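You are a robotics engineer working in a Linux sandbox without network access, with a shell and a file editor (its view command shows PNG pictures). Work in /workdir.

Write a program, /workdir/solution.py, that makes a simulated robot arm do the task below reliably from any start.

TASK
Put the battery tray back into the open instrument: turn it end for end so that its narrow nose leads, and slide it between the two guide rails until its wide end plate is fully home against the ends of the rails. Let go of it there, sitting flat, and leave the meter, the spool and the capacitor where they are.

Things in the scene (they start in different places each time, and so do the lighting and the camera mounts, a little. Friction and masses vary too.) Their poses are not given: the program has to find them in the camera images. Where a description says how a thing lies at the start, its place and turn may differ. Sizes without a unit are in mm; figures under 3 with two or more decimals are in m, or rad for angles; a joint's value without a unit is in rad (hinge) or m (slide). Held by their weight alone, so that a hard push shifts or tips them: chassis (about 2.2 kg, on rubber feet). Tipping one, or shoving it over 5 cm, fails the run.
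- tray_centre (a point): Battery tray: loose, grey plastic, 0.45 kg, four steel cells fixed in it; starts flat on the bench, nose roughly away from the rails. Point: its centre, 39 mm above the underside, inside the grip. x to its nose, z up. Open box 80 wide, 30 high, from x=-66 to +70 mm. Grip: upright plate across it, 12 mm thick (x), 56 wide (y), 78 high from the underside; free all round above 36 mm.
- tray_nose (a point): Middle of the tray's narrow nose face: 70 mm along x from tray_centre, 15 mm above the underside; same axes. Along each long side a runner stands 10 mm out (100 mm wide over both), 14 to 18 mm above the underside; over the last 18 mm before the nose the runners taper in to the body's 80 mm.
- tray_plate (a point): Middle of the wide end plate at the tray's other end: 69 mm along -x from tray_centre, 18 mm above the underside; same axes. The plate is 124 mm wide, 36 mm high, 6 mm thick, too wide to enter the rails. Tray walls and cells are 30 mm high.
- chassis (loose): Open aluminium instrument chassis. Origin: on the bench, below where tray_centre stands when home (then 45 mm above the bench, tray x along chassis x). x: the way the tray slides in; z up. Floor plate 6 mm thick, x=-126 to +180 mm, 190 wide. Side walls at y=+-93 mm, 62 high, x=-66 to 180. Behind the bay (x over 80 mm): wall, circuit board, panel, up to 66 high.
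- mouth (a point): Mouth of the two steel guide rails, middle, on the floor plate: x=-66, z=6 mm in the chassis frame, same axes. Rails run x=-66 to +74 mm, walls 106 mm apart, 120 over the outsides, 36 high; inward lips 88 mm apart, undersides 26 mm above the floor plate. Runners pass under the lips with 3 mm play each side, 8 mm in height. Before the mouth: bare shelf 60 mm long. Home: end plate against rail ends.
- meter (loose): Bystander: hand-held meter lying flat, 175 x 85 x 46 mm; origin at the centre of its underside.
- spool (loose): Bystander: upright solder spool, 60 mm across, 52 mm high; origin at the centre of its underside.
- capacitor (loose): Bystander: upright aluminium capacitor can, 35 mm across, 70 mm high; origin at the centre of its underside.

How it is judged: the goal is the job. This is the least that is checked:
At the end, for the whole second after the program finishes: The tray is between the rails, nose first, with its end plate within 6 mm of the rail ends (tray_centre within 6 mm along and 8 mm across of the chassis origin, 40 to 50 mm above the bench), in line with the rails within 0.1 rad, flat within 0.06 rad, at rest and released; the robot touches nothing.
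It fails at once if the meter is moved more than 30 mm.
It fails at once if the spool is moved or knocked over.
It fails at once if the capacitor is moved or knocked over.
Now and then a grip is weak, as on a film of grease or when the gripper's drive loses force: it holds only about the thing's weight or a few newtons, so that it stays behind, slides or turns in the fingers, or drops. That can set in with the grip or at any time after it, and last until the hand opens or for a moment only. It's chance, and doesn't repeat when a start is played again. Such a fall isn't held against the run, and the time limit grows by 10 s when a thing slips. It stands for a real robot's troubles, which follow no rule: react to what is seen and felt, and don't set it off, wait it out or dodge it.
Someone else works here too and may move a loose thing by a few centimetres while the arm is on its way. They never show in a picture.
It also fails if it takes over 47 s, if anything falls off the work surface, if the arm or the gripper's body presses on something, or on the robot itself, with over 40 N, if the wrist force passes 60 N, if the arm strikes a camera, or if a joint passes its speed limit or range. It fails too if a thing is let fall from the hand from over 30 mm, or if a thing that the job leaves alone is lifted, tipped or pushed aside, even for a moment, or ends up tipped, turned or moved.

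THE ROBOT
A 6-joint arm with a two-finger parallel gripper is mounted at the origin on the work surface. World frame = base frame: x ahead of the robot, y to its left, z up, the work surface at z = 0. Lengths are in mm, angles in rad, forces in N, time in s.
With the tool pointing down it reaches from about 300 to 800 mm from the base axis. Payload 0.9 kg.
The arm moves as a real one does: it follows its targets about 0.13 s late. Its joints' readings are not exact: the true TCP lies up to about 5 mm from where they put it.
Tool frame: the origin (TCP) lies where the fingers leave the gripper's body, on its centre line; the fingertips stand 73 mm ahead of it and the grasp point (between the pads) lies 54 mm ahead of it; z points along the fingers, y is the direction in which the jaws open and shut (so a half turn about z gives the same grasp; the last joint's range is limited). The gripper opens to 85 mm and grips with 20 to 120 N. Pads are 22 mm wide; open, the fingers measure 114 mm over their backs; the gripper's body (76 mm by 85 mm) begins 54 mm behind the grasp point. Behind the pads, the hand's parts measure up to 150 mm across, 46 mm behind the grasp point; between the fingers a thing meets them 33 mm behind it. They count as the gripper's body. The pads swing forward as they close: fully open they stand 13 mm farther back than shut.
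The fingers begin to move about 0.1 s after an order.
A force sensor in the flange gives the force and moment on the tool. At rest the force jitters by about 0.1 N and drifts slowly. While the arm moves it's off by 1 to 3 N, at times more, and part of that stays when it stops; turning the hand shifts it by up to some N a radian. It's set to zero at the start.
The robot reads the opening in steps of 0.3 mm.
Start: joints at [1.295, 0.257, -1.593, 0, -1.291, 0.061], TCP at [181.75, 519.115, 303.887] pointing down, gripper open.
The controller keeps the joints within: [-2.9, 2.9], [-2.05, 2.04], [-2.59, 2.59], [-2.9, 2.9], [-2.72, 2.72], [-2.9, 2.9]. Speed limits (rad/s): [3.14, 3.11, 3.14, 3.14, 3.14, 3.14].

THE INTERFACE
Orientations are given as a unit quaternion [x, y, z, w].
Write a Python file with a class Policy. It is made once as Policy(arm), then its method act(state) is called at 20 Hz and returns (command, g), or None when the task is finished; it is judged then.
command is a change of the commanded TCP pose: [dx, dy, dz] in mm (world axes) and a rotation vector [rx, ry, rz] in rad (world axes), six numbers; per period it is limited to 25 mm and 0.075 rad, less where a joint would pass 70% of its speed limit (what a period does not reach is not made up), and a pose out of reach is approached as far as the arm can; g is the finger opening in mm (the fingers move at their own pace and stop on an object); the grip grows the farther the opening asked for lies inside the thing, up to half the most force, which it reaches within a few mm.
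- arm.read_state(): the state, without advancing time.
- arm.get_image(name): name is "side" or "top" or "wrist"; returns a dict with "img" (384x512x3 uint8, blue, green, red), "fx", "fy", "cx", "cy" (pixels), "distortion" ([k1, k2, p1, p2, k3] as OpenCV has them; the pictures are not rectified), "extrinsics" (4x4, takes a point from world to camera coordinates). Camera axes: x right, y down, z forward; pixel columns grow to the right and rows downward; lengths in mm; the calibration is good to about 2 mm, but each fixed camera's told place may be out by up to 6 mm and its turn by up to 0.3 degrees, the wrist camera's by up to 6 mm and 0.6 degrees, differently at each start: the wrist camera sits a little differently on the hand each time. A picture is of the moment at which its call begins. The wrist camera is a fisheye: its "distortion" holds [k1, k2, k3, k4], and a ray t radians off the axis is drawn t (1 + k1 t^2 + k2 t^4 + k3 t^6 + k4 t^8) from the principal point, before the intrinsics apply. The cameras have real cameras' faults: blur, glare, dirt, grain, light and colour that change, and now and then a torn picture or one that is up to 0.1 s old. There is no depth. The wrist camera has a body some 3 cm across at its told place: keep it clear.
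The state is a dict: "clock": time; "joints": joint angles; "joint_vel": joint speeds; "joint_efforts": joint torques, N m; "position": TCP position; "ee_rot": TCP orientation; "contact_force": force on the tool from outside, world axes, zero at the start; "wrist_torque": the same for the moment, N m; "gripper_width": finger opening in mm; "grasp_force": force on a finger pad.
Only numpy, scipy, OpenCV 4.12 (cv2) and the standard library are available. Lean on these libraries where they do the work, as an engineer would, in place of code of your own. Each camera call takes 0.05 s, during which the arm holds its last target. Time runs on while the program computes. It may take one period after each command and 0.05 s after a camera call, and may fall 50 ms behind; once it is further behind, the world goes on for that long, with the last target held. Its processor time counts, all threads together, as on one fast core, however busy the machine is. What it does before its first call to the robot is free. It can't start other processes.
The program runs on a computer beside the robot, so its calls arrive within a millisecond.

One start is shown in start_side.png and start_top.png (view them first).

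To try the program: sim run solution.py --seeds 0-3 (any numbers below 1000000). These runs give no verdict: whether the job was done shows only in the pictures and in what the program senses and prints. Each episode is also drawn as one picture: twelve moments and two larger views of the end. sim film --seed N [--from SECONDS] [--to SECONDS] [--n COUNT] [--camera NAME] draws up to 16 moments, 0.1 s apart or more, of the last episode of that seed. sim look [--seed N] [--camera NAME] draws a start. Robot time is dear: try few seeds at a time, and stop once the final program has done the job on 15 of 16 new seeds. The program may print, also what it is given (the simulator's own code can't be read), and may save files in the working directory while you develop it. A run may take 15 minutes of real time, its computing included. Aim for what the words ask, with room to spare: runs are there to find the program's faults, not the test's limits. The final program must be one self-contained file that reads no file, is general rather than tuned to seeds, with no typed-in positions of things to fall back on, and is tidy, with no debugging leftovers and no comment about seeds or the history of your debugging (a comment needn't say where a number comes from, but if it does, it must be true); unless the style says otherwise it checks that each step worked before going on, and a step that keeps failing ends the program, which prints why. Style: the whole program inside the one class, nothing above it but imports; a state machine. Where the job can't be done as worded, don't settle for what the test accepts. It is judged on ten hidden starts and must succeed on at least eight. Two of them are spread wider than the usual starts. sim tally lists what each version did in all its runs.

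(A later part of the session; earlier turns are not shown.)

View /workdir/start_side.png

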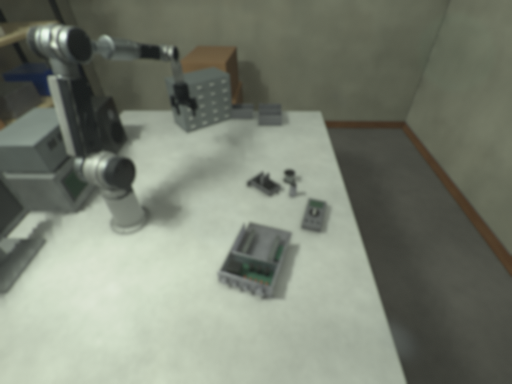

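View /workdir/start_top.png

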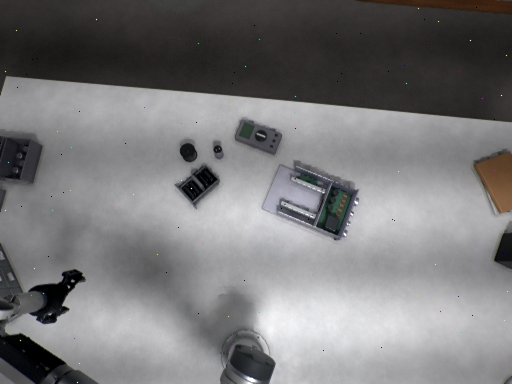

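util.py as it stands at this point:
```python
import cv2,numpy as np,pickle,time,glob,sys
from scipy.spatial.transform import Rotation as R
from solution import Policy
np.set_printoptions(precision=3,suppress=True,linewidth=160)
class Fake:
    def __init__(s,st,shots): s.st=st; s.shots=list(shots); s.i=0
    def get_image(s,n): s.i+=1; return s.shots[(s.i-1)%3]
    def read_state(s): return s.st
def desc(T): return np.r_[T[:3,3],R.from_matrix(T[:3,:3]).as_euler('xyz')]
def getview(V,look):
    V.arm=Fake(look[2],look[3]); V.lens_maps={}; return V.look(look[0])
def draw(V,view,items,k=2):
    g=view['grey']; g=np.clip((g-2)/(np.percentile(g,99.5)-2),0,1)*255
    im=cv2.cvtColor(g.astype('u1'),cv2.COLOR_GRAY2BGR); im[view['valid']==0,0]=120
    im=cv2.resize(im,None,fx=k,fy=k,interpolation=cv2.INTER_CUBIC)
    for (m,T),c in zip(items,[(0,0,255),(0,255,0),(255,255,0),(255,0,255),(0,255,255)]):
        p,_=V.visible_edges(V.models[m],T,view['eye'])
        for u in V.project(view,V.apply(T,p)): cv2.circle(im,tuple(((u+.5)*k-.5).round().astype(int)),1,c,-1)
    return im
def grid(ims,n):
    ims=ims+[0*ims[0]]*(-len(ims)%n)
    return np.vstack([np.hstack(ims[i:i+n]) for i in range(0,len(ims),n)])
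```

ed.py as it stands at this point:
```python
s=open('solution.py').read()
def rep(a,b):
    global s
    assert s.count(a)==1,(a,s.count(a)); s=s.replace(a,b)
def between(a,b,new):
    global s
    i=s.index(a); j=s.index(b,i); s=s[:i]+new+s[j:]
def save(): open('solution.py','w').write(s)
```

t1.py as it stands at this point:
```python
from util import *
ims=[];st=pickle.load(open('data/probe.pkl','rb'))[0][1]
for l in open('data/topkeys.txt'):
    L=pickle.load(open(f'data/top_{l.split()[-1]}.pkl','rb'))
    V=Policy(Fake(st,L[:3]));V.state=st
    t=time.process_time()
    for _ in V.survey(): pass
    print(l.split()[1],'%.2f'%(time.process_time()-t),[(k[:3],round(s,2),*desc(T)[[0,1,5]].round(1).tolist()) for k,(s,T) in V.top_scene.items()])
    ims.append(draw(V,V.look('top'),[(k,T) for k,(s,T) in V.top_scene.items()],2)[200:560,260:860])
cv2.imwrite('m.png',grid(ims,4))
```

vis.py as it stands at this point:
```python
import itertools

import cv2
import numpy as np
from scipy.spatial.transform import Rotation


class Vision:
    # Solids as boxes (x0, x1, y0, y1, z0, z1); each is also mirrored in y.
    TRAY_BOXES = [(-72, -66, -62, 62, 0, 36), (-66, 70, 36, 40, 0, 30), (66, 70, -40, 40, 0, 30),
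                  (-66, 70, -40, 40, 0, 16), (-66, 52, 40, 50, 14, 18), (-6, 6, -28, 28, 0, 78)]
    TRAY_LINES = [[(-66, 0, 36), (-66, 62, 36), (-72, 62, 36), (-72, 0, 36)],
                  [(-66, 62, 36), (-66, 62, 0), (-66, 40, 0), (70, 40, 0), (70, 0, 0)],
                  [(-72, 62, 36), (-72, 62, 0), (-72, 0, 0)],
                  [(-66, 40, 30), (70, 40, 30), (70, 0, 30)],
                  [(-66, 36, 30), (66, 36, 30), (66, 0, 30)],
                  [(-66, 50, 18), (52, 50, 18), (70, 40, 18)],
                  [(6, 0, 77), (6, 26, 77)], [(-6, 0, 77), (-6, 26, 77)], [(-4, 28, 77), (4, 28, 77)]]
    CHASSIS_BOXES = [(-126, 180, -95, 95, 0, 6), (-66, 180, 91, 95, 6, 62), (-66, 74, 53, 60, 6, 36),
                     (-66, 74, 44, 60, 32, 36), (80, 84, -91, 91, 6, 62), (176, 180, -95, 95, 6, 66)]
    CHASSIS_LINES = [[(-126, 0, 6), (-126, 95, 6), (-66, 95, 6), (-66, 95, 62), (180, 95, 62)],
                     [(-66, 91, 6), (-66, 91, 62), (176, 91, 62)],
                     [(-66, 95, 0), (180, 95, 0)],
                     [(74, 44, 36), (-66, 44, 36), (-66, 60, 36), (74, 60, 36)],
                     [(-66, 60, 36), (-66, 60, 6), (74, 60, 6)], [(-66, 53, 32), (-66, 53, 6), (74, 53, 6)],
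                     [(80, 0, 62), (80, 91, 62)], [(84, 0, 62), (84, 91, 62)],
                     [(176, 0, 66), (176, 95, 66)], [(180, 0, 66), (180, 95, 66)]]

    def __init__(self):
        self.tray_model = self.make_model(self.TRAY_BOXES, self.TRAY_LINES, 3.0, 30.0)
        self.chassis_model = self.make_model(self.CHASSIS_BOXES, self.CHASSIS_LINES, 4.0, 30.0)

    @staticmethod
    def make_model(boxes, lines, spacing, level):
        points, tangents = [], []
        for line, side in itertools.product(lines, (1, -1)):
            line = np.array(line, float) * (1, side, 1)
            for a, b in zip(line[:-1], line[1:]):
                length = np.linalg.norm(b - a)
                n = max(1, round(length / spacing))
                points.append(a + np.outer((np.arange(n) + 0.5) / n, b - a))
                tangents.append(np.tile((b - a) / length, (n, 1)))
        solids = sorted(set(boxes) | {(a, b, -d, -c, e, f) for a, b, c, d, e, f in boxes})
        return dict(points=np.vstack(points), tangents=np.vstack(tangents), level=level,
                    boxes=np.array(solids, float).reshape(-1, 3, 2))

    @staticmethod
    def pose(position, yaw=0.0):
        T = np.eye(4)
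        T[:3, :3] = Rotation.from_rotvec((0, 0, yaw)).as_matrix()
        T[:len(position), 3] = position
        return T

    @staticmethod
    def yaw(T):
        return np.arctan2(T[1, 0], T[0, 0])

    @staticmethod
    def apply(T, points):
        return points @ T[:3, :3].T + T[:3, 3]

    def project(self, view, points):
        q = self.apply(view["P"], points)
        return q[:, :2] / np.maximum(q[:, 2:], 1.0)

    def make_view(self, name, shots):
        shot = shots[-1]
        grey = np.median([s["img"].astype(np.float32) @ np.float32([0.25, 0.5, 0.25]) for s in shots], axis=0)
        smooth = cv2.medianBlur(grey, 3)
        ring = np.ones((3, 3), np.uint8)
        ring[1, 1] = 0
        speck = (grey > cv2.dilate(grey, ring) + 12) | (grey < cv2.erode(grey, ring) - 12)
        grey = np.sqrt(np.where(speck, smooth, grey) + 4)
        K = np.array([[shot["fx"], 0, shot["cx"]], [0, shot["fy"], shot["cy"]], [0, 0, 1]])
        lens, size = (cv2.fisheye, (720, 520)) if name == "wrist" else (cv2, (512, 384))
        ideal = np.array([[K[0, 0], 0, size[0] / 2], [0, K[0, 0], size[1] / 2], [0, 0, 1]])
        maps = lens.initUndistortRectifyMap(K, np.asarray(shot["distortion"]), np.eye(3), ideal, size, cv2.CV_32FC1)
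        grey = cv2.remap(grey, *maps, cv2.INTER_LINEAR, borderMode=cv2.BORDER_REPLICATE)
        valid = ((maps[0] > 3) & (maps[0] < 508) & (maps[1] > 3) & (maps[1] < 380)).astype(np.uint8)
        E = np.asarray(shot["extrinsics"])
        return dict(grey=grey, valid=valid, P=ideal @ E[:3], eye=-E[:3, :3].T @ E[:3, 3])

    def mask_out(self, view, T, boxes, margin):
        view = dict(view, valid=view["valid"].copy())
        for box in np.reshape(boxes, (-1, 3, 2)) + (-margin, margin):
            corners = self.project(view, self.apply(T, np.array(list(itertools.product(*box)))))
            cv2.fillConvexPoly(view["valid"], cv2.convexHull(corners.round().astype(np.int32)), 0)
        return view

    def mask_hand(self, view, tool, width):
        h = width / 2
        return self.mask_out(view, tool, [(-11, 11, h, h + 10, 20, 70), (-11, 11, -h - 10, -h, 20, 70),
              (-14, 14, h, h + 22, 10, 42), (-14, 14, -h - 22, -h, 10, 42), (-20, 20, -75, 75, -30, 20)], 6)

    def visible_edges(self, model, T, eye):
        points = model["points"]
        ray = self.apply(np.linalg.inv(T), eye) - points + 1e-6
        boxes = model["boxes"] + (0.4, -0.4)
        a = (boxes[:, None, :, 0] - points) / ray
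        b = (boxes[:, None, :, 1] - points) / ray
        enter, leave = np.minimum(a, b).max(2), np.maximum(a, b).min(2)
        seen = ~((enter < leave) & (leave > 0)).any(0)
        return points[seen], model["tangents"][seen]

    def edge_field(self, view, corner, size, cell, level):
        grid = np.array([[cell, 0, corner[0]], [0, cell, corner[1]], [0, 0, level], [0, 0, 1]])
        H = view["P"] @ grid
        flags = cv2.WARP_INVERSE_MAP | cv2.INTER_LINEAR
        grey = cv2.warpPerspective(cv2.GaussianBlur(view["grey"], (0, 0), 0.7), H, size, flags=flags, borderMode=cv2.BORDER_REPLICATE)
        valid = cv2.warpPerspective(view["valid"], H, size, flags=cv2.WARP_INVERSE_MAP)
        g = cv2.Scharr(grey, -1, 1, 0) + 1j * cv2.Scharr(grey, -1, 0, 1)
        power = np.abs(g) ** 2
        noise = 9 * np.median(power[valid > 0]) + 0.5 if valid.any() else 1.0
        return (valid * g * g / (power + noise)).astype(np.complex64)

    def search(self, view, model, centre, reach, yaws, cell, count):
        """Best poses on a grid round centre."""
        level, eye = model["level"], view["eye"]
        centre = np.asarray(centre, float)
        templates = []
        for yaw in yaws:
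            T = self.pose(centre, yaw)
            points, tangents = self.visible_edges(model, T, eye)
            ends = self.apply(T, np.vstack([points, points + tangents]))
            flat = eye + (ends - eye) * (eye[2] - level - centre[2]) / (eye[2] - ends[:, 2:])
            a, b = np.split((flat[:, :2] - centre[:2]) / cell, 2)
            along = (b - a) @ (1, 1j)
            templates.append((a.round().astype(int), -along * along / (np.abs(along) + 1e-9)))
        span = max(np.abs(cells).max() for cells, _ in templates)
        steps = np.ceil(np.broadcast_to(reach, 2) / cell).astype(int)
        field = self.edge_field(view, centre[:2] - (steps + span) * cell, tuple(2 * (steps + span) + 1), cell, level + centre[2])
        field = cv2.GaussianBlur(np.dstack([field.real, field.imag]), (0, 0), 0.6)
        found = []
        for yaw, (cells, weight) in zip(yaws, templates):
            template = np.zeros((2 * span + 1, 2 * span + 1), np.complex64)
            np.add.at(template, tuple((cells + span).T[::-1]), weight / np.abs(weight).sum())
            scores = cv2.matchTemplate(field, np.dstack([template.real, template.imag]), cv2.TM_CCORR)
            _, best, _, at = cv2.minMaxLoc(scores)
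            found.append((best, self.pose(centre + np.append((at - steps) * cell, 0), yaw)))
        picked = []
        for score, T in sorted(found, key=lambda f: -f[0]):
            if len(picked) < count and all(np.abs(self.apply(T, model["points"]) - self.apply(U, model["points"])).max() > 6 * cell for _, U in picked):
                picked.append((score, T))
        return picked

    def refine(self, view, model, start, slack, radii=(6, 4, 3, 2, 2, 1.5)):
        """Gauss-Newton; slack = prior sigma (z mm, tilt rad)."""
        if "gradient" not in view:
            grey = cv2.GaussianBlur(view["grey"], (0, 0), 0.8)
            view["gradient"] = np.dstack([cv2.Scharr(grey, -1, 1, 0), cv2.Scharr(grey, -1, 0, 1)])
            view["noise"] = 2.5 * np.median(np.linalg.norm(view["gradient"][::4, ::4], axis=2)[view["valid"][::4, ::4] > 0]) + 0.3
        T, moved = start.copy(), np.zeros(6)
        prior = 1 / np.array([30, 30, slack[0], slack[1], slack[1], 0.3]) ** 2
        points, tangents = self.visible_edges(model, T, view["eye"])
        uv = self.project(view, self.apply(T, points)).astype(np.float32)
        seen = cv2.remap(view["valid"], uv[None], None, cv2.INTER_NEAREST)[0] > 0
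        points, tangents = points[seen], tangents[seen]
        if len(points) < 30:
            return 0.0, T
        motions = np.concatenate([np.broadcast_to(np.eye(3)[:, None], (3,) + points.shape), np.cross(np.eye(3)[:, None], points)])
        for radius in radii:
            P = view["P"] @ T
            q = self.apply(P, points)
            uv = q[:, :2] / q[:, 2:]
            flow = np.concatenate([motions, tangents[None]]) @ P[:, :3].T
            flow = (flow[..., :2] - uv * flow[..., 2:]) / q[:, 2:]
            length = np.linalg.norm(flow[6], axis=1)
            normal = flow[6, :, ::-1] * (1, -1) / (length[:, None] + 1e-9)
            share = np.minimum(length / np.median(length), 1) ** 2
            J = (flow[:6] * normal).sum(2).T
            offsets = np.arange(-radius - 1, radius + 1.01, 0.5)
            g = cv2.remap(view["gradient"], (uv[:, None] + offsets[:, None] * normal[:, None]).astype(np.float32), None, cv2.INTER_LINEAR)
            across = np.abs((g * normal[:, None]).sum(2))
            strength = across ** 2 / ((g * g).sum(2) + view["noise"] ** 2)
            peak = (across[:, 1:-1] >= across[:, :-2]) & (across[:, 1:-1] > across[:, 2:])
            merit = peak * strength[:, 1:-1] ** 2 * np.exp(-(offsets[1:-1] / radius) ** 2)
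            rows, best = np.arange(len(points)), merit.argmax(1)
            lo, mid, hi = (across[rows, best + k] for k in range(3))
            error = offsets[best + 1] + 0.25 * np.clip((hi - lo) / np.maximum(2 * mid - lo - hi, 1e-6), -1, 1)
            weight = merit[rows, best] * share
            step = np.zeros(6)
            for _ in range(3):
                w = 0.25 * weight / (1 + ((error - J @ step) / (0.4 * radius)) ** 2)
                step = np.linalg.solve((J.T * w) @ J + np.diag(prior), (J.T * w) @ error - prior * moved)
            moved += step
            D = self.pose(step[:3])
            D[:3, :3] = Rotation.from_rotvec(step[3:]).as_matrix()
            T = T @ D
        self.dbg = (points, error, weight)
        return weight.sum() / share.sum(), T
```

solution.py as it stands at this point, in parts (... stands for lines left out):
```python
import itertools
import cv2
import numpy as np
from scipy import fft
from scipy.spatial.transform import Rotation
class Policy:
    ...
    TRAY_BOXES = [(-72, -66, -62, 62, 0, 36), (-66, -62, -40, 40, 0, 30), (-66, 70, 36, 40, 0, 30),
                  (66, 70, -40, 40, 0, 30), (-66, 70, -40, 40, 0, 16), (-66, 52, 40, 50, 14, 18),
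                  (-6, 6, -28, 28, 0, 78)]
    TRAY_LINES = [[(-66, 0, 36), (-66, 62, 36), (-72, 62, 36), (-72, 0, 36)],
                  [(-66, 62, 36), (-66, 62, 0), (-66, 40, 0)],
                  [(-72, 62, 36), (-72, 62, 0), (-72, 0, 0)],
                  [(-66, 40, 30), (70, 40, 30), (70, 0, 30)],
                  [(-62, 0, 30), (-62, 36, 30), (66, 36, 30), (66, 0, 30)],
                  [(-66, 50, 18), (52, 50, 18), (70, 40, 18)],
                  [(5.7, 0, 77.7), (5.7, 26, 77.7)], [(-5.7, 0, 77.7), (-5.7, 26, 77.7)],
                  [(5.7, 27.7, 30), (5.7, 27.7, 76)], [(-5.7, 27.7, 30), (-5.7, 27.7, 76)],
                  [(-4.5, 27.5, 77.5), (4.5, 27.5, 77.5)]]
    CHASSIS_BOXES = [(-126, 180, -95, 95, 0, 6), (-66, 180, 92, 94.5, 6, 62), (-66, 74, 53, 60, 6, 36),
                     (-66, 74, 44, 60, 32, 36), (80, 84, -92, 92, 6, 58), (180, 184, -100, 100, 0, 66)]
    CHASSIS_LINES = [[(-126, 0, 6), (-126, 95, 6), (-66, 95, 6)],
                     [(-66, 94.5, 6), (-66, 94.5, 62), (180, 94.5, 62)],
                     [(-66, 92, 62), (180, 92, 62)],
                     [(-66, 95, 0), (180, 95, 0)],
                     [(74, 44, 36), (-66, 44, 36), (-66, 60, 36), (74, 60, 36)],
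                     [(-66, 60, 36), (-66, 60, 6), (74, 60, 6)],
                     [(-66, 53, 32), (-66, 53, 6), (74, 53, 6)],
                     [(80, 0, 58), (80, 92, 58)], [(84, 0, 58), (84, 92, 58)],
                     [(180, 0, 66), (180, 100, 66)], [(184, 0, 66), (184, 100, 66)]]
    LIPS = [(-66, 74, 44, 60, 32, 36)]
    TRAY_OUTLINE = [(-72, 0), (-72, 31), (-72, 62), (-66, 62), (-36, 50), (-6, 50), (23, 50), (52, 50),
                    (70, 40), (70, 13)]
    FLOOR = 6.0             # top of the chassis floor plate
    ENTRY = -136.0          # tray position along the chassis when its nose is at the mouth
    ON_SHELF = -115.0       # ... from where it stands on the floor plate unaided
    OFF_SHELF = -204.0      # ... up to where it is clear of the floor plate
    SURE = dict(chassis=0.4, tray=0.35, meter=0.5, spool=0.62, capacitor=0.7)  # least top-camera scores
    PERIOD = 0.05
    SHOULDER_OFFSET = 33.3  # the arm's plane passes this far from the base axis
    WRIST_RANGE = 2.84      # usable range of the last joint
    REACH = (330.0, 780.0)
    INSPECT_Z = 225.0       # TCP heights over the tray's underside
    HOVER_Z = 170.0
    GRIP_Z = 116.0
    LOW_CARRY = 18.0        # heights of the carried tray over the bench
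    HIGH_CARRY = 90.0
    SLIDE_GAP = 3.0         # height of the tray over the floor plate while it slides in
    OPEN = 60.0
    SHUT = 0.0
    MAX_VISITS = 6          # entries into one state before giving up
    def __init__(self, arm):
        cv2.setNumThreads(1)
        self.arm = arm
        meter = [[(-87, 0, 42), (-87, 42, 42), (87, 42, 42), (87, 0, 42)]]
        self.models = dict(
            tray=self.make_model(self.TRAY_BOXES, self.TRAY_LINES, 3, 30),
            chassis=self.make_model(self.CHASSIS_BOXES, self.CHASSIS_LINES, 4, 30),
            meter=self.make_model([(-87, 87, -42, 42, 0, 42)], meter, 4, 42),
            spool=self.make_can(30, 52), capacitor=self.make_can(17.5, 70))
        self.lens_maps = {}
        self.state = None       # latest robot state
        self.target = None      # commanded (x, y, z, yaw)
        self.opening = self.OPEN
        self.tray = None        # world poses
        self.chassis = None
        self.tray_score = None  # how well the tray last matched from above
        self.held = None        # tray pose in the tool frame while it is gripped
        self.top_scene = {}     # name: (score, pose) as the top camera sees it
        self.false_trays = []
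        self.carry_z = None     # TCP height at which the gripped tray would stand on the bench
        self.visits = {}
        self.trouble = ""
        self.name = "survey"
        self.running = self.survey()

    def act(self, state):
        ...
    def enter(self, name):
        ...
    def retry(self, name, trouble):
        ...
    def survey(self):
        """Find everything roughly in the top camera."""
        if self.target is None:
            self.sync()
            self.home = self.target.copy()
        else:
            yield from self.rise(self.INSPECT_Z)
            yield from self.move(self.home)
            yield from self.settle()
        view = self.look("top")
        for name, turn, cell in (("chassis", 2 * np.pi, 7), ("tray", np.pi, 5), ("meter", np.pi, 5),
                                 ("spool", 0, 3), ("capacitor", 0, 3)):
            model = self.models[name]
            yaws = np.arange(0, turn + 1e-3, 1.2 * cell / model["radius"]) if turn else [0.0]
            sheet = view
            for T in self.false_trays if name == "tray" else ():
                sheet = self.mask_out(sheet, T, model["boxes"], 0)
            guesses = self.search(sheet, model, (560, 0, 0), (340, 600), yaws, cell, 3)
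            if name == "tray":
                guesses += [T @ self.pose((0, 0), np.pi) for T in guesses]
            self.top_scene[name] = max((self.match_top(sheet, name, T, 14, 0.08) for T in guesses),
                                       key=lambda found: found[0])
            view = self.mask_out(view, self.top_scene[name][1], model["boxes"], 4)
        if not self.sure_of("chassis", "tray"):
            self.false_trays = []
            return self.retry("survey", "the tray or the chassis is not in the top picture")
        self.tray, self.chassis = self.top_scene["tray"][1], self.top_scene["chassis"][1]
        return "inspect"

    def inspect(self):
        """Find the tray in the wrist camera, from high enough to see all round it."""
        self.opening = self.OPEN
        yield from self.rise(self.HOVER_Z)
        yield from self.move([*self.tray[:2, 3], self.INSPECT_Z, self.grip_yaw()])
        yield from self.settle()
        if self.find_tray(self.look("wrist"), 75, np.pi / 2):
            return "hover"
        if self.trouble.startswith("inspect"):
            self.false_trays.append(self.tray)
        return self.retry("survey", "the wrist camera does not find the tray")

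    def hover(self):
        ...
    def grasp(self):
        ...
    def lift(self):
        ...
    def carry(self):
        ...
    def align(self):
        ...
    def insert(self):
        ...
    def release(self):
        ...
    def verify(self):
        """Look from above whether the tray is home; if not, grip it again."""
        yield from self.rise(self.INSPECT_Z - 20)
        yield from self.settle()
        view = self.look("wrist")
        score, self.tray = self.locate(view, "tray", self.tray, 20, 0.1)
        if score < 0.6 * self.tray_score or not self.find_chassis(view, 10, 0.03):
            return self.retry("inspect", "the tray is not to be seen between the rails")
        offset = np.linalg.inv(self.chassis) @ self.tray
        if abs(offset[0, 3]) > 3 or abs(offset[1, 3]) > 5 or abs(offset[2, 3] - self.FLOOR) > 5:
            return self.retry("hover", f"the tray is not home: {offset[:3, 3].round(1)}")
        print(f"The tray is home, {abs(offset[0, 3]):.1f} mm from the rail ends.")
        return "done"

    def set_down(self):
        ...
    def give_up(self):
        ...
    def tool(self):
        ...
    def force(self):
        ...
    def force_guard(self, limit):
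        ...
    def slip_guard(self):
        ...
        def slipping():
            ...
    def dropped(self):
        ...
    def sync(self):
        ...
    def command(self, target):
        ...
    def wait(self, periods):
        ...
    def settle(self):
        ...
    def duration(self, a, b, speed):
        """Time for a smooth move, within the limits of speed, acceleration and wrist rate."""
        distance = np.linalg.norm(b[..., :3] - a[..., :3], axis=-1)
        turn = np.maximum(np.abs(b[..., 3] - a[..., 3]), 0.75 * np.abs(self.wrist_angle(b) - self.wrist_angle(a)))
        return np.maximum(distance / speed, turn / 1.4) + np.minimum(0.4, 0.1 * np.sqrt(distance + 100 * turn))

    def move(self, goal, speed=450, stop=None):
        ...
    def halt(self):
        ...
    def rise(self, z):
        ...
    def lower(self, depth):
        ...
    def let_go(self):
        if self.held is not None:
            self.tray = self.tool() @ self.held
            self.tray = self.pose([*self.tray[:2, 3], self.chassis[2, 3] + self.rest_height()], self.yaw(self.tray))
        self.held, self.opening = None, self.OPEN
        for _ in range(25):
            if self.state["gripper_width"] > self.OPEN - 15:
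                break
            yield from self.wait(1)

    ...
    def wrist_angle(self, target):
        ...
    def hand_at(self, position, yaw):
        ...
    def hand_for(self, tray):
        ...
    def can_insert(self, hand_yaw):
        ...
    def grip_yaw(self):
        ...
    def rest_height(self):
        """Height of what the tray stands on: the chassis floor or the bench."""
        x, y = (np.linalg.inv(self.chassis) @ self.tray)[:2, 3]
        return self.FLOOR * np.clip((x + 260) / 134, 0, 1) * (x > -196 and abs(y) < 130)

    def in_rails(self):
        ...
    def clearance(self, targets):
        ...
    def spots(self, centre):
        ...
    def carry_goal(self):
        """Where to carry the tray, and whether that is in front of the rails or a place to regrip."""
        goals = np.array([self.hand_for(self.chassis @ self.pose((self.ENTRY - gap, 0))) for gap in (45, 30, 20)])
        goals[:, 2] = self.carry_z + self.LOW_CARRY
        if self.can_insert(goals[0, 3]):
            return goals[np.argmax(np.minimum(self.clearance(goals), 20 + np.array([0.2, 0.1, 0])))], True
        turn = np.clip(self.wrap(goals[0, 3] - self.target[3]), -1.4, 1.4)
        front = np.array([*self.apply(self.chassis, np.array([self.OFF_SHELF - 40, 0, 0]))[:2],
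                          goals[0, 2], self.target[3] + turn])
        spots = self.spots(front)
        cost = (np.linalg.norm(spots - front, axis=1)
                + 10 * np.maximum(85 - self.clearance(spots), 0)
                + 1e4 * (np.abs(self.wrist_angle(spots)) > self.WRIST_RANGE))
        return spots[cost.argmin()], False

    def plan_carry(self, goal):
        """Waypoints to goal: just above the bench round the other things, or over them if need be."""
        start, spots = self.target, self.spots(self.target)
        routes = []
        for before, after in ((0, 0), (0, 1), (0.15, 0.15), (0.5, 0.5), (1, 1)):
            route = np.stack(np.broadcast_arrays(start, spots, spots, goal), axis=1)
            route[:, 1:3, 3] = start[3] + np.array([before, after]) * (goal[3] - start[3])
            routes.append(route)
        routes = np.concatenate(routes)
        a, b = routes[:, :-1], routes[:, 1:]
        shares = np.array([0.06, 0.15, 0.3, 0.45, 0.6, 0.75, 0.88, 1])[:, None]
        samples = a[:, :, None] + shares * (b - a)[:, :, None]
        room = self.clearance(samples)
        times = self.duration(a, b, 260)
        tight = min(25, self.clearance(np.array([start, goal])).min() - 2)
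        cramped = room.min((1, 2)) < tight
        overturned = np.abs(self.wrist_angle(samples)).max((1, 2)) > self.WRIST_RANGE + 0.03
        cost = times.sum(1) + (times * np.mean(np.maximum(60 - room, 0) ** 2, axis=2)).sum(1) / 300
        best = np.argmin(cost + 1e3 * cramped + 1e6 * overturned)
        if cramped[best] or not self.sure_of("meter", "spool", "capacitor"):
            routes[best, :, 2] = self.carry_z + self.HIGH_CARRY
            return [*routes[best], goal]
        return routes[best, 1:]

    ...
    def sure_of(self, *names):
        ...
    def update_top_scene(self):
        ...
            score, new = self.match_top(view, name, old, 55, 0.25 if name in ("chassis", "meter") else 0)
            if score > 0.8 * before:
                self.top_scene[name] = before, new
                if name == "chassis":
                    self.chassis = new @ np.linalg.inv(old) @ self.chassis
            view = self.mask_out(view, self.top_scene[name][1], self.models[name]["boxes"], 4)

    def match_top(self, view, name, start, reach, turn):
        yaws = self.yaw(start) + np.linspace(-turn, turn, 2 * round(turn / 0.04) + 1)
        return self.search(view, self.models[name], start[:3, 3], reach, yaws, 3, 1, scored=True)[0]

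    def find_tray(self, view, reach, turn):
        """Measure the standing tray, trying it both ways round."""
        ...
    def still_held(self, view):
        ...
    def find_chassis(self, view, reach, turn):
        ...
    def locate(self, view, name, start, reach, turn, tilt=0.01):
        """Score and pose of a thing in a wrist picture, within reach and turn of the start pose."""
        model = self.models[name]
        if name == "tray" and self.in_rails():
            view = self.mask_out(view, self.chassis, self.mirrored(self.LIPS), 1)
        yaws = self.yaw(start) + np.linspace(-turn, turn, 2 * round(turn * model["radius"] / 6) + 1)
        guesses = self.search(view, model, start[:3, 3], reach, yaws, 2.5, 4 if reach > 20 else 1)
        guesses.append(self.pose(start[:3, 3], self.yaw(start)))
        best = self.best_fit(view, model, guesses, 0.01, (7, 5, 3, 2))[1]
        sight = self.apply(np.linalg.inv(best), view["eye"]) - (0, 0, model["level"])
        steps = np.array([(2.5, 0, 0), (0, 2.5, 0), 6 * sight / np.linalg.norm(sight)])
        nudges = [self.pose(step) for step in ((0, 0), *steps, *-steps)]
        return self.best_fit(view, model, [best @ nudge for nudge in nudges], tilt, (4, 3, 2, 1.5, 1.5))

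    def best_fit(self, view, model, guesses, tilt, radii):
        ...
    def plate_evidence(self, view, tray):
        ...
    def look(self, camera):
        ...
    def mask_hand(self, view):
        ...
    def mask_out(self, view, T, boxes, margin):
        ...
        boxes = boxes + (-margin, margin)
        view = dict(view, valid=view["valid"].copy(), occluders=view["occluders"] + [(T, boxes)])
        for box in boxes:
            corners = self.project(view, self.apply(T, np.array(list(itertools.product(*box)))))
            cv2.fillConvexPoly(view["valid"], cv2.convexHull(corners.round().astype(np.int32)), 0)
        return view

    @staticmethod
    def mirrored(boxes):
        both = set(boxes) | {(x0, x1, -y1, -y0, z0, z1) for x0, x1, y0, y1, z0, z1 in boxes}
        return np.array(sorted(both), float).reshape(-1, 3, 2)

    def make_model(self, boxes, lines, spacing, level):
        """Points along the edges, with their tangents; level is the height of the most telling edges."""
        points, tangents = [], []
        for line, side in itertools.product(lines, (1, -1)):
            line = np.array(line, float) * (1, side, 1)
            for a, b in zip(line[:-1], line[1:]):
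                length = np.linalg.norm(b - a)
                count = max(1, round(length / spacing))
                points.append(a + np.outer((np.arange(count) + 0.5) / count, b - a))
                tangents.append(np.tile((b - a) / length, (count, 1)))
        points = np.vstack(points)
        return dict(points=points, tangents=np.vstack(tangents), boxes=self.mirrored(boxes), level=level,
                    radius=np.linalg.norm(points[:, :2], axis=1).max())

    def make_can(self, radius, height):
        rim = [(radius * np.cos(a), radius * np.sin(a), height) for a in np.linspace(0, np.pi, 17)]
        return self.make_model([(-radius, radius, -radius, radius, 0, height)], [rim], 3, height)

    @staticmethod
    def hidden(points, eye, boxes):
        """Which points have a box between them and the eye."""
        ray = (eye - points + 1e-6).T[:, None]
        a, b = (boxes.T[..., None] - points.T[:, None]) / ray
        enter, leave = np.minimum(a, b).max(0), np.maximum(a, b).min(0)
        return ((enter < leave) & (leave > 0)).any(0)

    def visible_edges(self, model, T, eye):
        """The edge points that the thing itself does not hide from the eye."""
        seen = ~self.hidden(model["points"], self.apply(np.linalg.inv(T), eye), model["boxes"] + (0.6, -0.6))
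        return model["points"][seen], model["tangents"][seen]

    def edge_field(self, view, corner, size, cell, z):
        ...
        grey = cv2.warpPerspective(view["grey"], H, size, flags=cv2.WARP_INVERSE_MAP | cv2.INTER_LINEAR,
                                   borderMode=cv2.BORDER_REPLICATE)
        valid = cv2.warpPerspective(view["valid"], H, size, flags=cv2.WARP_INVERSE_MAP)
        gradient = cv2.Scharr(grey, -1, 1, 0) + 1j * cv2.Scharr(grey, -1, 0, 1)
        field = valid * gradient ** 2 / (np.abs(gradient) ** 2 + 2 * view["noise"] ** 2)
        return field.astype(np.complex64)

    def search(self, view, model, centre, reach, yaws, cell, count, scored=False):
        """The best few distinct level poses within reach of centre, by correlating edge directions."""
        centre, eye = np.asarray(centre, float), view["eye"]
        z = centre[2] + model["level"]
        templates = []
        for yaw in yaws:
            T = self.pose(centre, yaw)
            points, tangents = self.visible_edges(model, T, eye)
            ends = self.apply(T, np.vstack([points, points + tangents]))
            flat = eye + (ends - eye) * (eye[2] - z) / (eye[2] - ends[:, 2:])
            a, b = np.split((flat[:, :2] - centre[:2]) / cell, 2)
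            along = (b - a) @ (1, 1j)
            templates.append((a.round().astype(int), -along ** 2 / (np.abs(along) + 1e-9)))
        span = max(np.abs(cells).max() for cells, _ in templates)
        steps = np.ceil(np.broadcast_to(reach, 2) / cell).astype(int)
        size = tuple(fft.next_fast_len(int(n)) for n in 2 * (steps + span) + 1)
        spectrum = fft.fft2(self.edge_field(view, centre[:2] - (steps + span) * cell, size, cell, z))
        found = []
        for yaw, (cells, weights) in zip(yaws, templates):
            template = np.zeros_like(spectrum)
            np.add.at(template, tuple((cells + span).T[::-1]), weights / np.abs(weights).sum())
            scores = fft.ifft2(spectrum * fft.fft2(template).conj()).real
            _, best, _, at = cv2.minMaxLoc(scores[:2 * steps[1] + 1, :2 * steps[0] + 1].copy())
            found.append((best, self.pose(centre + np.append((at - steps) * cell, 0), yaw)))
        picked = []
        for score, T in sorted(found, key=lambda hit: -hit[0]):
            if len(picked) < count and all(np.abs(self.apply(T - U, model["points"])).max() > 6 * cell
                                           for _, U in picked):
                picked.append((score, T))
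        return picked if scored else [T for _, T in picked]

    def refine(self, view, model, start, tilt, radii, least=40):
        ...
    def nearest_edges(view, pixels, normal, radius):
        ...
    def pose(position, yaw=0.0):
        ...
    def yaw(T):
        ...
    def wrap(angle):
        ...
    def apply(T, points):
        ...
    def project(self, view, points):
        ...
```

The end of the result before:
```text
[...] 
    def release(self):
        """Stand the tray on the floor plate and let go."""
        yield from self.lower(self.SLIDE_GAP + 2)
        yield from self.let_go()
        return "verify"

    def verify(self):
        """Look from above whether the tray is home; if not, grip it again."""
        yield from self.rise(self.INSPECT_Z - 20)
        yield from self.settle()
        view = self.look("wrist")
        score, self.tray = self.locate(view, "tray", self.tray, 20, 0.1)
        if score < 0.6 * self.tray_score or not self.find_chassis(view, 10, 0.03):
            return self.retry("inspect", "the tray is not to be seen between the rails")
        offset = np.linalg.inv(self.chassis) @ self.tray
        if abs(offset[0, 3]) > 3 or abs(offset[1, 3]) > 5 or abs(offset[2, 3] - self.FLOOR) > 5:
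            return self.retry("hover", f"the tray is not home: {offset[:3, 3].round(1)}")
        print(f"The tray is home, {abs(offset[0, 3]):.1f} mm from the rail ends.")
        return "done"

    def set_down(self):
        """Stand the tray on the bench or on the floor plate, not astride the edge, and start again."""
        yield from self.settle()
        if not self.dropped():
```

```bash
cd /workdir; cat > t8.py <<'E'
from util import *
st=pickle.load(open('data/probe.pkl','rb'))[0][1]
Ls=[pickle.load(open(f'data/top_{l.split()[-1]}.pkl','rb'))[:3] for l in open('data/topkeys.txt')]
E=np.eye(4);Es=[np.linalg.inv(l[0]['extrinsics']) for l in Ls]
E[:3,:3]=R.from_matrix([e[:3,:3] for e in Es]).mean().as_matrix();E[:3,3]=np.mean([e[:3,3] for e in Es],0)
Ls+=[[dict(Ls[0][0],img=cv2.imread(l.split()[1]),extrinsics=np.linalg.inv(E))]*3 for l in open('data/looks.txt')]
for n,L in enumerate(Ls):
    V=Policy(Fake(st,L));V.state=st
    for _ in V.survey(): pass
    v=V.look('top');S=V.top_scene;h=V.pose((0,0),np.pi)
    x=lambda a,b:max(V.match_top(v,a,T,35,.15)[0] for T in (S[b][1],S[b][1]@h))
    for k in S: v2=V.mask_out(v2 if k!='chassis' else v,S[k][1],V.models[k]['boxes'],4)
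    nxt=[V.search(v2,V.models[k],(560,0,0),(340,600),[0],3,1,True)[0][0] for k in('spool','capacitor')]
    print(n,'tray %.2f on meter %.2f | meter %.2f on tray %.2f | false cans %.2f %.2f'%(S['tray'][0],x('tray','meter'),S['meter'][0],x('meter','tray'),*nxt),[round(S[k][0],2) for k in('spool','capacitor')], S['tray'][1][:2,3])
E
OMP_NUM_THREADS=1 python3 t8.py
```

```text
0 tray 0.49 on meter 0.48 | meter 0.62 on tray 0.70 | false cans 0.52 0.38 [0.85, 0.44] [544. 385.]
1 tray 0.74 on meter 0.51 | meter 0.67 on tray 0.59 | false cans 0.43 0.45 [0.9, 0.94] [477. 165.]
2 tray 0.74 on meter 0.54 | meter 0.77 on tray 0.70 | false cans 0.46 0.49 [0.77, 0.92] [480. 360.]
3 tray 0.75 on meter 0.54 | meter 0.79 on tray 0.57 | false cans 0.53 0.51 [0.72, 0.91] [432. 268.]
4 tray 0.71 on meter 0.49 | meter 0.67 on tray 0.53 | false cans 0.29 0.37 [0.88, 0.89] [493. 203.]
5 tray 0.73 on meter 0.47 | meter 0.77 on tray 0.58 | false cans 0.45 0.51 [0.71, 0.95] [439. 183.]
6 tray 0.70 on meter 0.47 | meter 0.65 on tray 0.56 | false cans 0.29 0.31 [0.94, 0.93] [617. 243.]
7 tray 0.76 on meter 0.59 | meter 0.84 on tray 0.65 | false cans 0.46 0.57 [0.81, 0.93] [470. 363.]
8 tray 0.76 on meter 0.43 | meter 0.66 on tray 0.65 | false cans 0.50 0.53 [0.95, 0.93] [475. 178.]
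9 tray 0.69 on meter 0.45 | meter 0.71 on tray 0.51 | false cans 0.46 0.36 [0.85, 0.91] [571. 260.]
10 tray 0.72 on meter 0.49 | meter 0.68 on tray 0.64 | false cans 0.46 0.51 [0.92, 0.94] [460. 123.]
11 tray 0.67 on meter 0.44 | meter 0.68 on tray 0.55 | false cans 0.33 0.37 [0.9, 0.9] [457. 217.]
12 tray 0.78 on meter 0.49 | meter 0.79 on tray 0.56 | false cans 0.53 0.48 [0.91, 0.93] [571. 228.]
13 tray 0.59 on meter 0.50 | meter 0.77 on tray 0.62 | false cans 0.41 0.46 [0.78, 0.91] [490. 371.]
14 tray 0.74 on meter 0.52 | meter 0.78 on tray 0.55 | false cans 0.41 0.46 [0.81, 0.94] [452. 113.]
15 tray 0.75 on meter 0.55 | meter 0.83 on tray 0.64 | false cans 0.46 0.52 [0.91, 0.94] [575. 243.]
16 tray 0.68 on meter 0.43 | meter 0.73 on tray 0.56 | false cans 0.34 0.35 [0.87, 0.88] [500. 195.]
17 tray 0.78 on meter 0.51 | meter 0.81 on tray 0.56 | false cans 0.43 0.49 [0.82, 0.94] [557. 180.]
18 tray 0.71 on meter 0.49 | meter 0.69 on tray 0.53 | false cans 0.38 0.46 [0.9, 0.94] [515. 200.]
19 tray 0.78 on meter 0.47 | meter 0.82 on tray 0.64 | false cans 0.45 0.37 [0.86, 0.89] [530. 273.]
20 tray 0.68 on meter 0.39 | meter 0.55 on tray 0.55 | false cans 0.38 0.45 [0.91, 0.88] [525. 202.]
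21 tray 0.73 on meter 0.57 | meter 0.84 on tray 0.49 | false cans 0.51 0.57 [0.77, 0.88] [440. 355.]
22 tray 0.73 on meter 0.55 | meter 0.76 on tray 0.52 | false cans 0.55 0.57 [0.74, 0.89] [495. 367.]
23 tray 0.72 on meter 0.54 | meter 0.80 on tray 0.54 | false cans 0.51 0.53 [0.87, 0.94] [615. 212.]
24 tray 0.70 on meter 0.51 | meter 0.77 on tray 0.51 | false cans 0.52 0.45 [0.77, 0.97] [392. 280.]
25 tray 0.69 on meter 0.46 | meter 0.70 on tray 0.67 | false cans 0.50 0.43 [0.83, 0.9] [510. 208.]
26 tray 0.75 on meter 0.52 | meter 0.75 on tray 0.60 | false cans 0.39 0.47 [0.95, 0.94] [466. 265.]
27 tray 0.72 on meter 0.55 | meter 0.83 on tray 0.66 | false cans 0.58 0.54 [0.84, 0.9] [587. 155.]
28 tray 0.72 on meter 0.50 | meter 0.79 on tray 0.63 | false cans 0.53 0.52 [0.89, 0.94] [350. 265.]
29 tray 0.74 on meter 0.57 | meter 0.81 on tray 0.54 | false cans 0.56 0.53 [0.77, 0.94] [534. 272.]
30 tray 0.75 on meter 0.48 | meter 0.76 on tray 0.59 | false cans 0.43 0.46 [0.96, 0.96] [416. 368.]
31 tray 0.67 on meter 0.40 | meter 0.57 on tray 0.52 | false cans 0.39 0.34 [0.91, 0.9] [523. 298.]
32 tray 0.65 on meter 0.46 | meter 0.71 on tray 0.46 | false cans 0.38 0.55 [0.71, 0.94] [474. 190.]
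33 tray 0.72 on meter 0.53 | meter 0.67 on tray 0.65 | false cans 0.42 0.33 [0.87, 0.93] [488. 210.]
34 tray 0.73 on meter 0.48 | meter 0.75 on tray 0.64 | false cans 0.54 0.52 [0.88, 0.94] [460. 301.]
35 tray 0.74 on meter 0.45 | meter 0.66 on tray 0.52 | false cans 0.32 0.42 [0.94, 0.93] [546.  88.]
36 tray 0.81 on meter 0.58 | meter 0.80 on tray 0.58 | false cans 0.48 0.56 [0.77, 0.85] [450. 208.]
37 tray 0.77 on meter 0.54 | meter 0.85 on tray 0.54 | false cans 0.42 0.53 [0.73, 0.92] [532.  70.]
38 tray 0.79 on meter 0.50 | meter 0.78 on tray 0.61 | false cans 0.59 0.49 [0.9, 0.95] [495. 173.]
39 tray 0.75 on meter 0.51 | meter 0.78 on tray 0.61 | false cans 0.44 0.51 [0.85, 0.95] [549. 345.]
40 tray 0.72 on meter 0.51 | meter 0.80 on tray 0.52 | false cans 0.47 0.38 [0.84, 0.95] [490. 245.]
41 tray 0.62 on meter 0.55 | meter 0.82 on tray 0.47 | false cans 0.48 0.56 [0.71, 0.67] [685. 107.]
42 tray 0.80 on meter 0.50 | meter 0.78 on tray 0.58 | false cans 0.55 0.42 [0.86, 0.94] [510. 225.]
43 tray 0.75 on meter 0.47 | meter 0.61 on tray 0.53 | false cans 0.41 0.47 [0.82, 0.95] [530.  82.]
44 tray 0.54 on meter 0.61 | meter 0.77 on tray 0.62 | false cans 0.50 0.46 [0.77, 0.9] [360. 363.]
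45 tray 0.73 on meter 0.41 | meter 0.62 on tray 0.55 | false cans 0.38 0.30 [0.9, 0.9] [568. 238.]
46 tray 0.70 on meter 0.47 | meter 0.68 on tray 0.54 | false cans 0.31 0.40 [0.92, 0.93] [615. 165.]
47 tray 0.71 on meter 0.53 | meter 0.78 on tray 0.46 | false cans 0.35 0.53 [0.75, 0.9] [580. 291.]
48 tray 0.61 on meter 0.57 | meter 0.78 on tray 0.69 | false cans 0.56 0.51 [0.73, 0.94] [525. 315.]
49 tray 0.69 on meter 0.58 | meter 0.81 on tray 0.62 | false cans 0.50 0.52 [0.74, 0.93] [628. 153.]
50 tray 0.80 on meter 0.43 | meter 0.69 on tray 0.75 | false cans 0.49 0.49 [0.95, 0.94] [432. 325.]
51 tray 0.78 on meter 0.47 | meter 0.73 on tray 0.55 | false cans 0.52 0.39 [0.9, 0.91] [509.  93.]
52 tray 0.69 on meter 0.42 | meter 0.84 on tray 0.53 | false cans 0.43 0.36 [0.85, 0.91] [387. 331.]
53 tray 0.76 on meter 0.43 | meter 0.75 on tray 0.55 | false cans 0.44 0.35 [0.84, 0.95] [548. 258.]
54 tray 0.75 on meter 0.49 | meter 0.68 on tray 0.53 | false cans 0.44 0.36 [0.92, 0.95] [550. 158.]
55 tray 0.72 on meter 0.44 | meter 0.60 on tray 0.55 | false cans 0.49 0.54 [0.87, 0.94] [553. 277.]
```

```bash
cd /workdir; cat > t9.py <<'E'
from util import *
st=pickle.load(open('data/probe.pkl','rb'))[0][1];acc=[]
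for l in open('data/topkeys.txt'):
    L=pickle.load(open(f'data/top_{l.split()[-1]}.pkl','rb'))[:3]
    V=Policy(Fake(st,L));V.state=st
    for _ in V.survey(): pass
    v=V.look('top');T=V.top_scene['meter'][1]
    H=v['P']@T@np.array([[.25,0,-110],[0,.25,-60],[0,0,42],[0,0,1]])
    g=cv2.warpPerspective(v['grey'],H,(880,480),flags=cv2.WARP_INVERSE_MAP|cv2.INTER_CUBIC); acc.append((g-g.mean())/g.std())
g=np.median(acc,0);g=cv2.normalize(g,None,0,255,cv2.NORM_MINMAX).astype('u1');g=cv2.cvtColor(g,cv2.COLOR_GRAY2BGR)
for x in range(-100,101,20): cv2.putText(g,str(x),((x+110)*4-10,15),0,.45,(0,0,255)); g[20::4,(x+110)*4]=(0,0,255)
for y in range(-40,41,20): g[(y+60)*4,::4]=(0,0,255)
cv2.imwrite('m.png',g)
E
python3 t9.py
```

View /workdir/m.png

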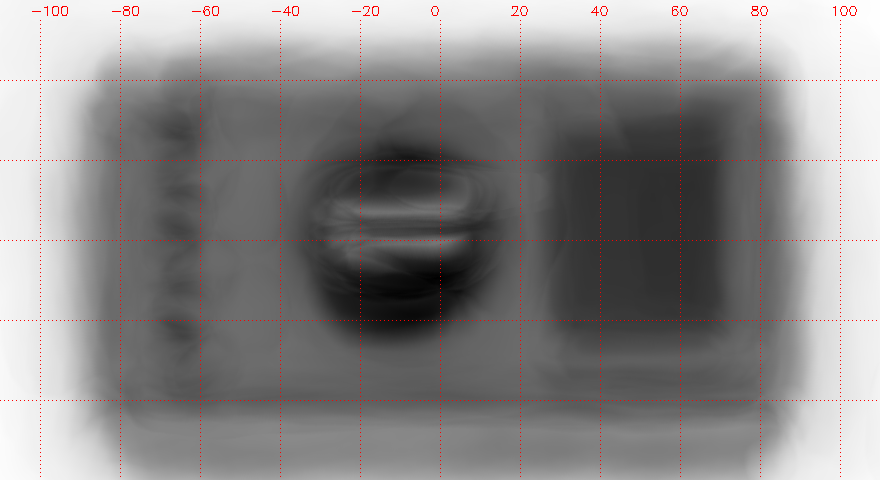

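```bash
cd /workdir; python3 - <<'E'
from ed import *
rep('''        meter = [[(-87, 0, 42), (-87, 42, 42), (87, 42, 42), (87, 0, 42)]]
''','''        meter = [[(-87, 0, 38), (-87, 42, 38), (87, 42, 38), (87, 0, 38)],  # case, display, dial
                 [(28, 0, 38), (28, 30, 38), (72, 30, 38), (72, 0, 38)], self.half_circle(-10, 23, 42)]
''')
rep('self.make_model([(-87, 87, -42, 42, 0, 42)], meter, 4, 42)','self.make_model([(-87, 87, -42, 42, 0, 38)], meter, 4, 38)')
between('    def make_can','    @staticmethod\n    def hidden','''    @staticmethod
    def half_circle(x, radius, z):
        return [(x + radius * np.cos(a), radius * np.sin(a), z) for a in np.linspace(0, np.pi, 17)]

    def make_can(self, radius, height):
        return self.make_model([(-radius, radius, -radius, radius, 0, height)],
                               [self.half_circle(0, radius, height)], 3, height)

''')
between('''        for name, turn, cell in (("chassis"''','''        if not self.sure_of("chassis", "tray")''','''        for name, cell in (("chassis", 7), ("meter", 5), ("tray", 5), ("spool", 3), ("capacitor", 3)):
            boxes, sheet = self.models[name]["boxes"], view
            for T in self.false_trays if name == "tray" else ():
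                sheet = self.mask_out(sheet, T, boxes, 0)
            self.top_scene[name] = self.scan_top(sheet, name, cell)
            view = self.mask_out(view, self.top_scene[name][1], boxes, 2)
''')
rep('''    def match_top(''','''    def scan_top(self, view, name, cell):
        """Score and pose of a thing anywhere on the bench within the arm's reach."""
        model, is_round = self.models[name], name in ("spool", "capacitor")
        yaws = [0.0] if is_round else np.arange(0, 2 * np.pi, 1.3 * cell / model["radius"])
        guesses = self.search(view, model, (560, 0, 0), (340, 600), yaws, cell, 4)
        return max((self.match_top(view, name, T, 24, 0 if is_round else 0.08) for _, T in guesses),
                   key=lambda found: found[0])

    def match_top(''')
rep('yaws, 3, 1, scored=True)[0]','yaws, 3, 1)[0]')
rep('cell, count, scored=False):','cell, count):')
rep('return picked if scored else [T for _, T in picked]','return picked')
rep('"""The best few distinct level poses within reach of centre, by correlating edge directions."""','"""The best few distinct (score, level pose) within reach of centre, by correlating edge directions."""')
rep('''        guesses = self.search(view, model, start[:3, 3], reach, yaws, 2.5, 4 if reach > 20 else 1)
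        guesses.append(self.pose(start[:3, 3], self.yaw(start)))''','''        found = self.search(view, model, start[:3, 3], reach, yaws, 2.5, 4 if reach > 20 else 1)
        guesses = [T for _, T in found] + [self.pose(start[:3, 3], self.yaw(start))]''')
rep('tight = min(25, self.clearance(np.array([start, goal])).min() - 2)','tight = np.clip(self.clearance(np.array([start, goal])).min() - 2, 10, 25)')
rep('abs(offset[1, 3]) > 5 or','abs(offset[1, 3]) > 6 or')
rep('''        turn = np.maximum(np.abs(b[..., 3] - a[..., 3]), 0.75 * np.abs(self.wrist_angle(b) - self.wrist_angle(a)))''','''        wrist = np.abs(self.wrist_angle(b) - self.wrist_angle(a))
        turn = np.maximum(np.abs(b[..., 3] - a[..., 3]), 0.75 * wrist)''')
rep('''            self.tray = self.pose([*self.tray[:2, 3], self.chassis[2, 3] + self.rest_height()], self.yaw(self.tray))''','''            z = self.chassis[2, 3] + self.rest_height()
            self.tray = self.pose([*self.tray[:2, 3], z], self.yaw(self.tray))''')
rep('''        goals = np.array([self.hand_for(self.chassis @ self.pose((self.ENTRY - gap, 0))) for gap in (45, 30, 20)])''','''        goals = np.array([self.hand_for(self.chassis @ self.pose((self.ENTRY - gap, 0)))
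                          for gap in (45, 30, 20)])''')
rep('''            return goals[np.argmax(np.minimum(self.clearance(goals), 20 + np.array([0.2, 0.1, 0])))], True''','''            return goals[np.minimum(self.clearance(goals), 20).argmax()], True''')
rep('''        self.opening = self.OPEN
        self.tray = None ''','''        self.home = None        # start pose, from which the arm hides nothing
        self.opening = self.OPEN
        self.tray = None ''')
rep('self.false_trays = []\n        self.carry_z','self.false_trays = []   # top-camera finds that the wrist camera did not bear out\n        self.carry_z')
rep('''return self.FLOOR * np.clip((x + 260) / 134, 0, 1) * (x > -196 and abs(y) < 130)''','''return np.interp(x, (self.OFF_SHELF, self.ON_SHELF), (0, self.FLOOR)) * (abs(y) < 130)''')
save()
E
sed -i 's/,3,1,True)/,3,1)/' t8.py; OMP_NUM_THREADS=1 python3 t8.py;  OMP_NUM_THREADS=1 python3 t1.py | cut -c1-8 | xargs
```

```text
0 tray 0.70 on meter 0.48 | meter 0.64 on tray 0.57 | false cans 0.52 0.38 [0.84, 0.43] [540. 394.]
1 tray 0.75 on meter 0.51 | meter 0.65 on tray 0.55 | false cans 0.43 0.45 [0.89, 0.91] [478. 165.]
2 tray 0.74 on meter 0.53 | meter 0.69 on tray 0.60 | false cans 0.45 0.46 [0.75, 0.88] [480. 360.]
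3 tray 0.74 on meter 0.54 | meter 0.75 on tray 0.54 | false cans 0.53 0.51 [0.72, 0.9] [433. 268.]
4 tray 0.71 on meter 0.49 | meter 0.62 on tray 0.50 | false cans 0.30 0.37 [0.87, 0.87] [492. 202.]
5 tray 0.74 on meter 0.47 | meter 0.67 on tray 0.50 | false cans 0.45 0.51 [0.71, 0.93] [440. 183.]
6 tray 0.70 on meter 0.47 | meter 0.62 on tray 0.51 | false cans 0.29 0.32 [0.94, 0.92] [618. 242.]
7 tray 0.75 on meter 0.58 | meter 0.76 on tray 0.55 | false cans 0.46 0.57 [0.81, 0.9] [470. 363.]
8 tray 0.76 on meter 0.43 | meter 0.69 on tray 0.55 | false cans 0.50 0.54 [0.95, 0.9] [475. 178.]
9 tray 0.70 on meter 0.40 | meter 0.61 on tray 0.46 | false cans 0.46 0.35 [0.83, 0.88] [572. 259.]
10 tray 0.73 on meter 0.49 | meter 0.67 on tray 0.57 | false cans 0.40 0.51 [0.91, 0.9] [460. 122.]
11 tray 0.67 on meter 0.43 | meter 0.61 on tray 0.50 | false cans 0.32 0.37 [0.9, 0.88] [457. 217.]
12 tray 0.78 on meter 0.48 | meter 0.75 on tray 0.52 | false cans 0.53 0.48 [0.91, 0.91] [572. 228.]
13 tray 0.65 on meter 0.50 | meter 0.66 on tray 0.51 | false cans 0.39 0.43 [0.77, 0.88] [495. 390.]
14 tray 0.73 on meter 0.53 | meter 0.71 on tray 0.53 | false cans 0.41 0.46 [0.81, 0.91] [452. 112.]
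15 tray 0.75 on meter 0.54 | meter 0.79 on tray 0.53 | false cans 0.46 0.52 [0.91, 0.93] [575. 243.]
16 tray 0.68 on meter 0.42 | meter 0.66 on tray 0.49 | false cans 0.34 0.35 [0.87, 0.84] [500. 195.]
17 tray 0.78 on meter 0.51 | meter 0.69 on tray 0.50 | false cans 0.46 0.49 [0.82, 0.92] [558. 180.]
18 tray 0.71 on meter 0.49 | meter 0.68 on tray 0.52 | false cans 0.34 0.46 [0.89, 0.93] [515. 200.]
19 tray 0.77 on meter 0.48 | meter 0.71 on tray 0.54 | false cans 0.42 0.37 [0.86, 0.88] [530. 273.]
20 tray 0.38 on meter 0.67 | meter 0.49 on tray 0.48 | false cans 0.38 0.45 [0.91, 0.86] [808. 105.]
21 tray 0.72 on meter 0.58 | meter 0.81 on tray 0.48 | false cans 0.51 0.57 [0.76, 0.87] [440. 357.]
22 tray 0.73 on meter 0.55 | meter 0.71 on tray 0.50 | false cans 0.55 0.58 [0.74, 0.89] [495. 367.]
23 tray 0.72 on meter 0.55 | meter 0.78 on tray 0.50 | false cans 0.47 0.53 [0.87, 0.92] [615. 215.]
24 tray 0.70 on meter 0.52 | meter 0.69 on tray 0.49 | false cans 0.47 0.35 [0.75, 0.95] [392. 280.]
25 tray 0.69 on meter 0.45 | meter 0.69 on tray 0.57 | false cans 0.49 0.43 [0.82, 0.88] [513. 208.]
26 tray 0.75 on meter 0.53 | meter 0.69 on tray 0.51 | false cans 0.41 0.47 [0.95, 0.94] [467. 265.]
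27 tray 0.71 on meter 0.55 | meter 0.78 on tray 0.61 | false cans 0.58 0.54 [0.84, 0.88] [587. 155.]
28 tray 0.71 on meter 0.51 | meter 0.77 on tray 0.50 | false cans 0.54 0.52 [0.89, 0.92] [350. 265.]
29 tray 0.74 on meter 0.57 | meter 0.78 on tray 0.51 | false cans 0.56 0.52 [0.77, 0.92] [534. 272.]
30 tray 0.75 on meter 0.48 | meter 0.72 on tray 0.49 | false cans 0.43 0.46 [0.96, 0.95] [418. 370.]
31 tray 0.67 on meter 0.40 | meter 0.55 on tray 0.45 | false cans 0.39 0.34 [0.91, 0.87] [523. 298.]
32 tray 0.64 on meter 0.46 | meter 0.57 on tray 0.44 | false cans 0.37 0.55 [0.7, 0.93] [475. 190.]
33 tray 0.72 on meter 0.53 | meter 0.62 on tray 0.56 | false cans 0.42 0.35 [0.87, 0.92] [488. 210.]
34 tray 0.73 on meter 0.48 | meter 0.74 on tray 0.58 | false cans 0.52 0.51 [0.87, 0.94] [460. 300.]
35 tray 0.72 on meter 0.45 | meter 0.63 on tray 0.48 | false cans 0.34 0.43 [0.94, 0.93] [545.  87.]
36 tray 0.81 on meter 0.58 | meter 0.78 on tray 0.52 | false cans 0.48 0.56 [0.77, 0.83] [450. 208.]
37 tray 0.78 on meter 0.53 | meter 0.71 on tray 0.49 | false cans 0.42 0.53 [0.72, 0.9] [530.  70.]
38 tray 0.78 on meter 0.50 | meter 0.69 on tray 0.53 | false cans 0.58 0.50 [0.9, 0.94] [495. 173.]
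39 tray 0.74 on meter 0.51 | meter 0.75 on tray 0.54 | false cans 0.38 0.52 [0.84, 0.94] [547. 345.]
40 tray 0.71 on meter 0.51 | meter 0.69 on tray 0.51 | false cans 0.47 0.38 [0.84, 0.92] [490. 245.]
41 tray 0.63 on meter 0.55 | meter 0.76 on tray 0.46 | false cans 0.46 0.56 [0.71, 0.67] [682. 107.]
42 tray 0.80 on meter 0.51 | meter 0.73 on tray 0.52 | false cans 0.55 0.42 [0.85, 0.92] [510. 225.]
43 tray 0.75 on meter 0.46 | meter 0.56 on tray 0.49 | false cans 0.41 0.47 [0.81, 0.94] [530.  82.]
44 tray 0.64 on meter 0.61 | meter 0.76 on tray 0.55 | false cans 0.53 0.46 [0.74, 0.87] [387. 370.]
45 tray 0.74 on meter 0.41 | meter 0.53 on tray 0.48 | false cans 0.38 0.31 [0.89, 0.89] [568. 238.]
46 tray 0.69 on meter 0.47 | meter 0.65 on tray 0.47 | false cans 0.30 0.41 [0.92, 0.93] [617. 165.]
47 tray 0.71 on meter 0.53 | meter 0.74 on tray 0.48 | false cans 0.34 0.55 [0.73, 0.86] [580. 290.]
48 tray 0.73 on meter 0.57 | meter 0.75 on tray 0.55 | false cans 0.56 0.51 [0.73, 0.92] [530. 317.]
49 tray 0.71 on meter 0.59 | meter 0.78 on tray 0.54 | false cans 0.52 0.52 [0.74, 0.93] [628. 152.]
50 tray 0.80 on meter 0.42 | meter 0.63 on tray 0.60 | false cans 0.49 0.49 [0.95, 0.91] [432. 325.]
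51 tray 0.78 on meter 0.45 | meter 0.65 on tray 0.51 | false cans 0.53 0.39 [0.88, 0.87] [510.  92.]
52 tray 0.68 on meter 0.42 | meter 0.68 on tray 0.47 | false cans 0.45 0.36 [0.84, 0.89] [387. 331.]
53 tray 0.76 on meter 0.44 | meter 0.74 on tray 0.51 | false cans 0.48 0.35 [0.83, 0.95] [547. 257.]
54 tray 0.75 on meter 0.48 | meter 0.66 on tray 0.49 | false cans 0.43 0.35 [0.92, 0.94] [550. 157.]
55 tray 0.71 on meter 0.44 | meter 0.60 on tray 0.49 | false cans 0.49 0.53 [0.86, 0.92] [553. 278.]
0: 1.24 1: 1.63 2: 0.89 3: 1.02 4: 0.90 5: 1.35 6: 1.04 7: 0.87 8: 0.90 9: 0.89 10: 0.89 11: 0.87 12: 0.88 13: 0.92 14: 0.88 15: 0.89
```

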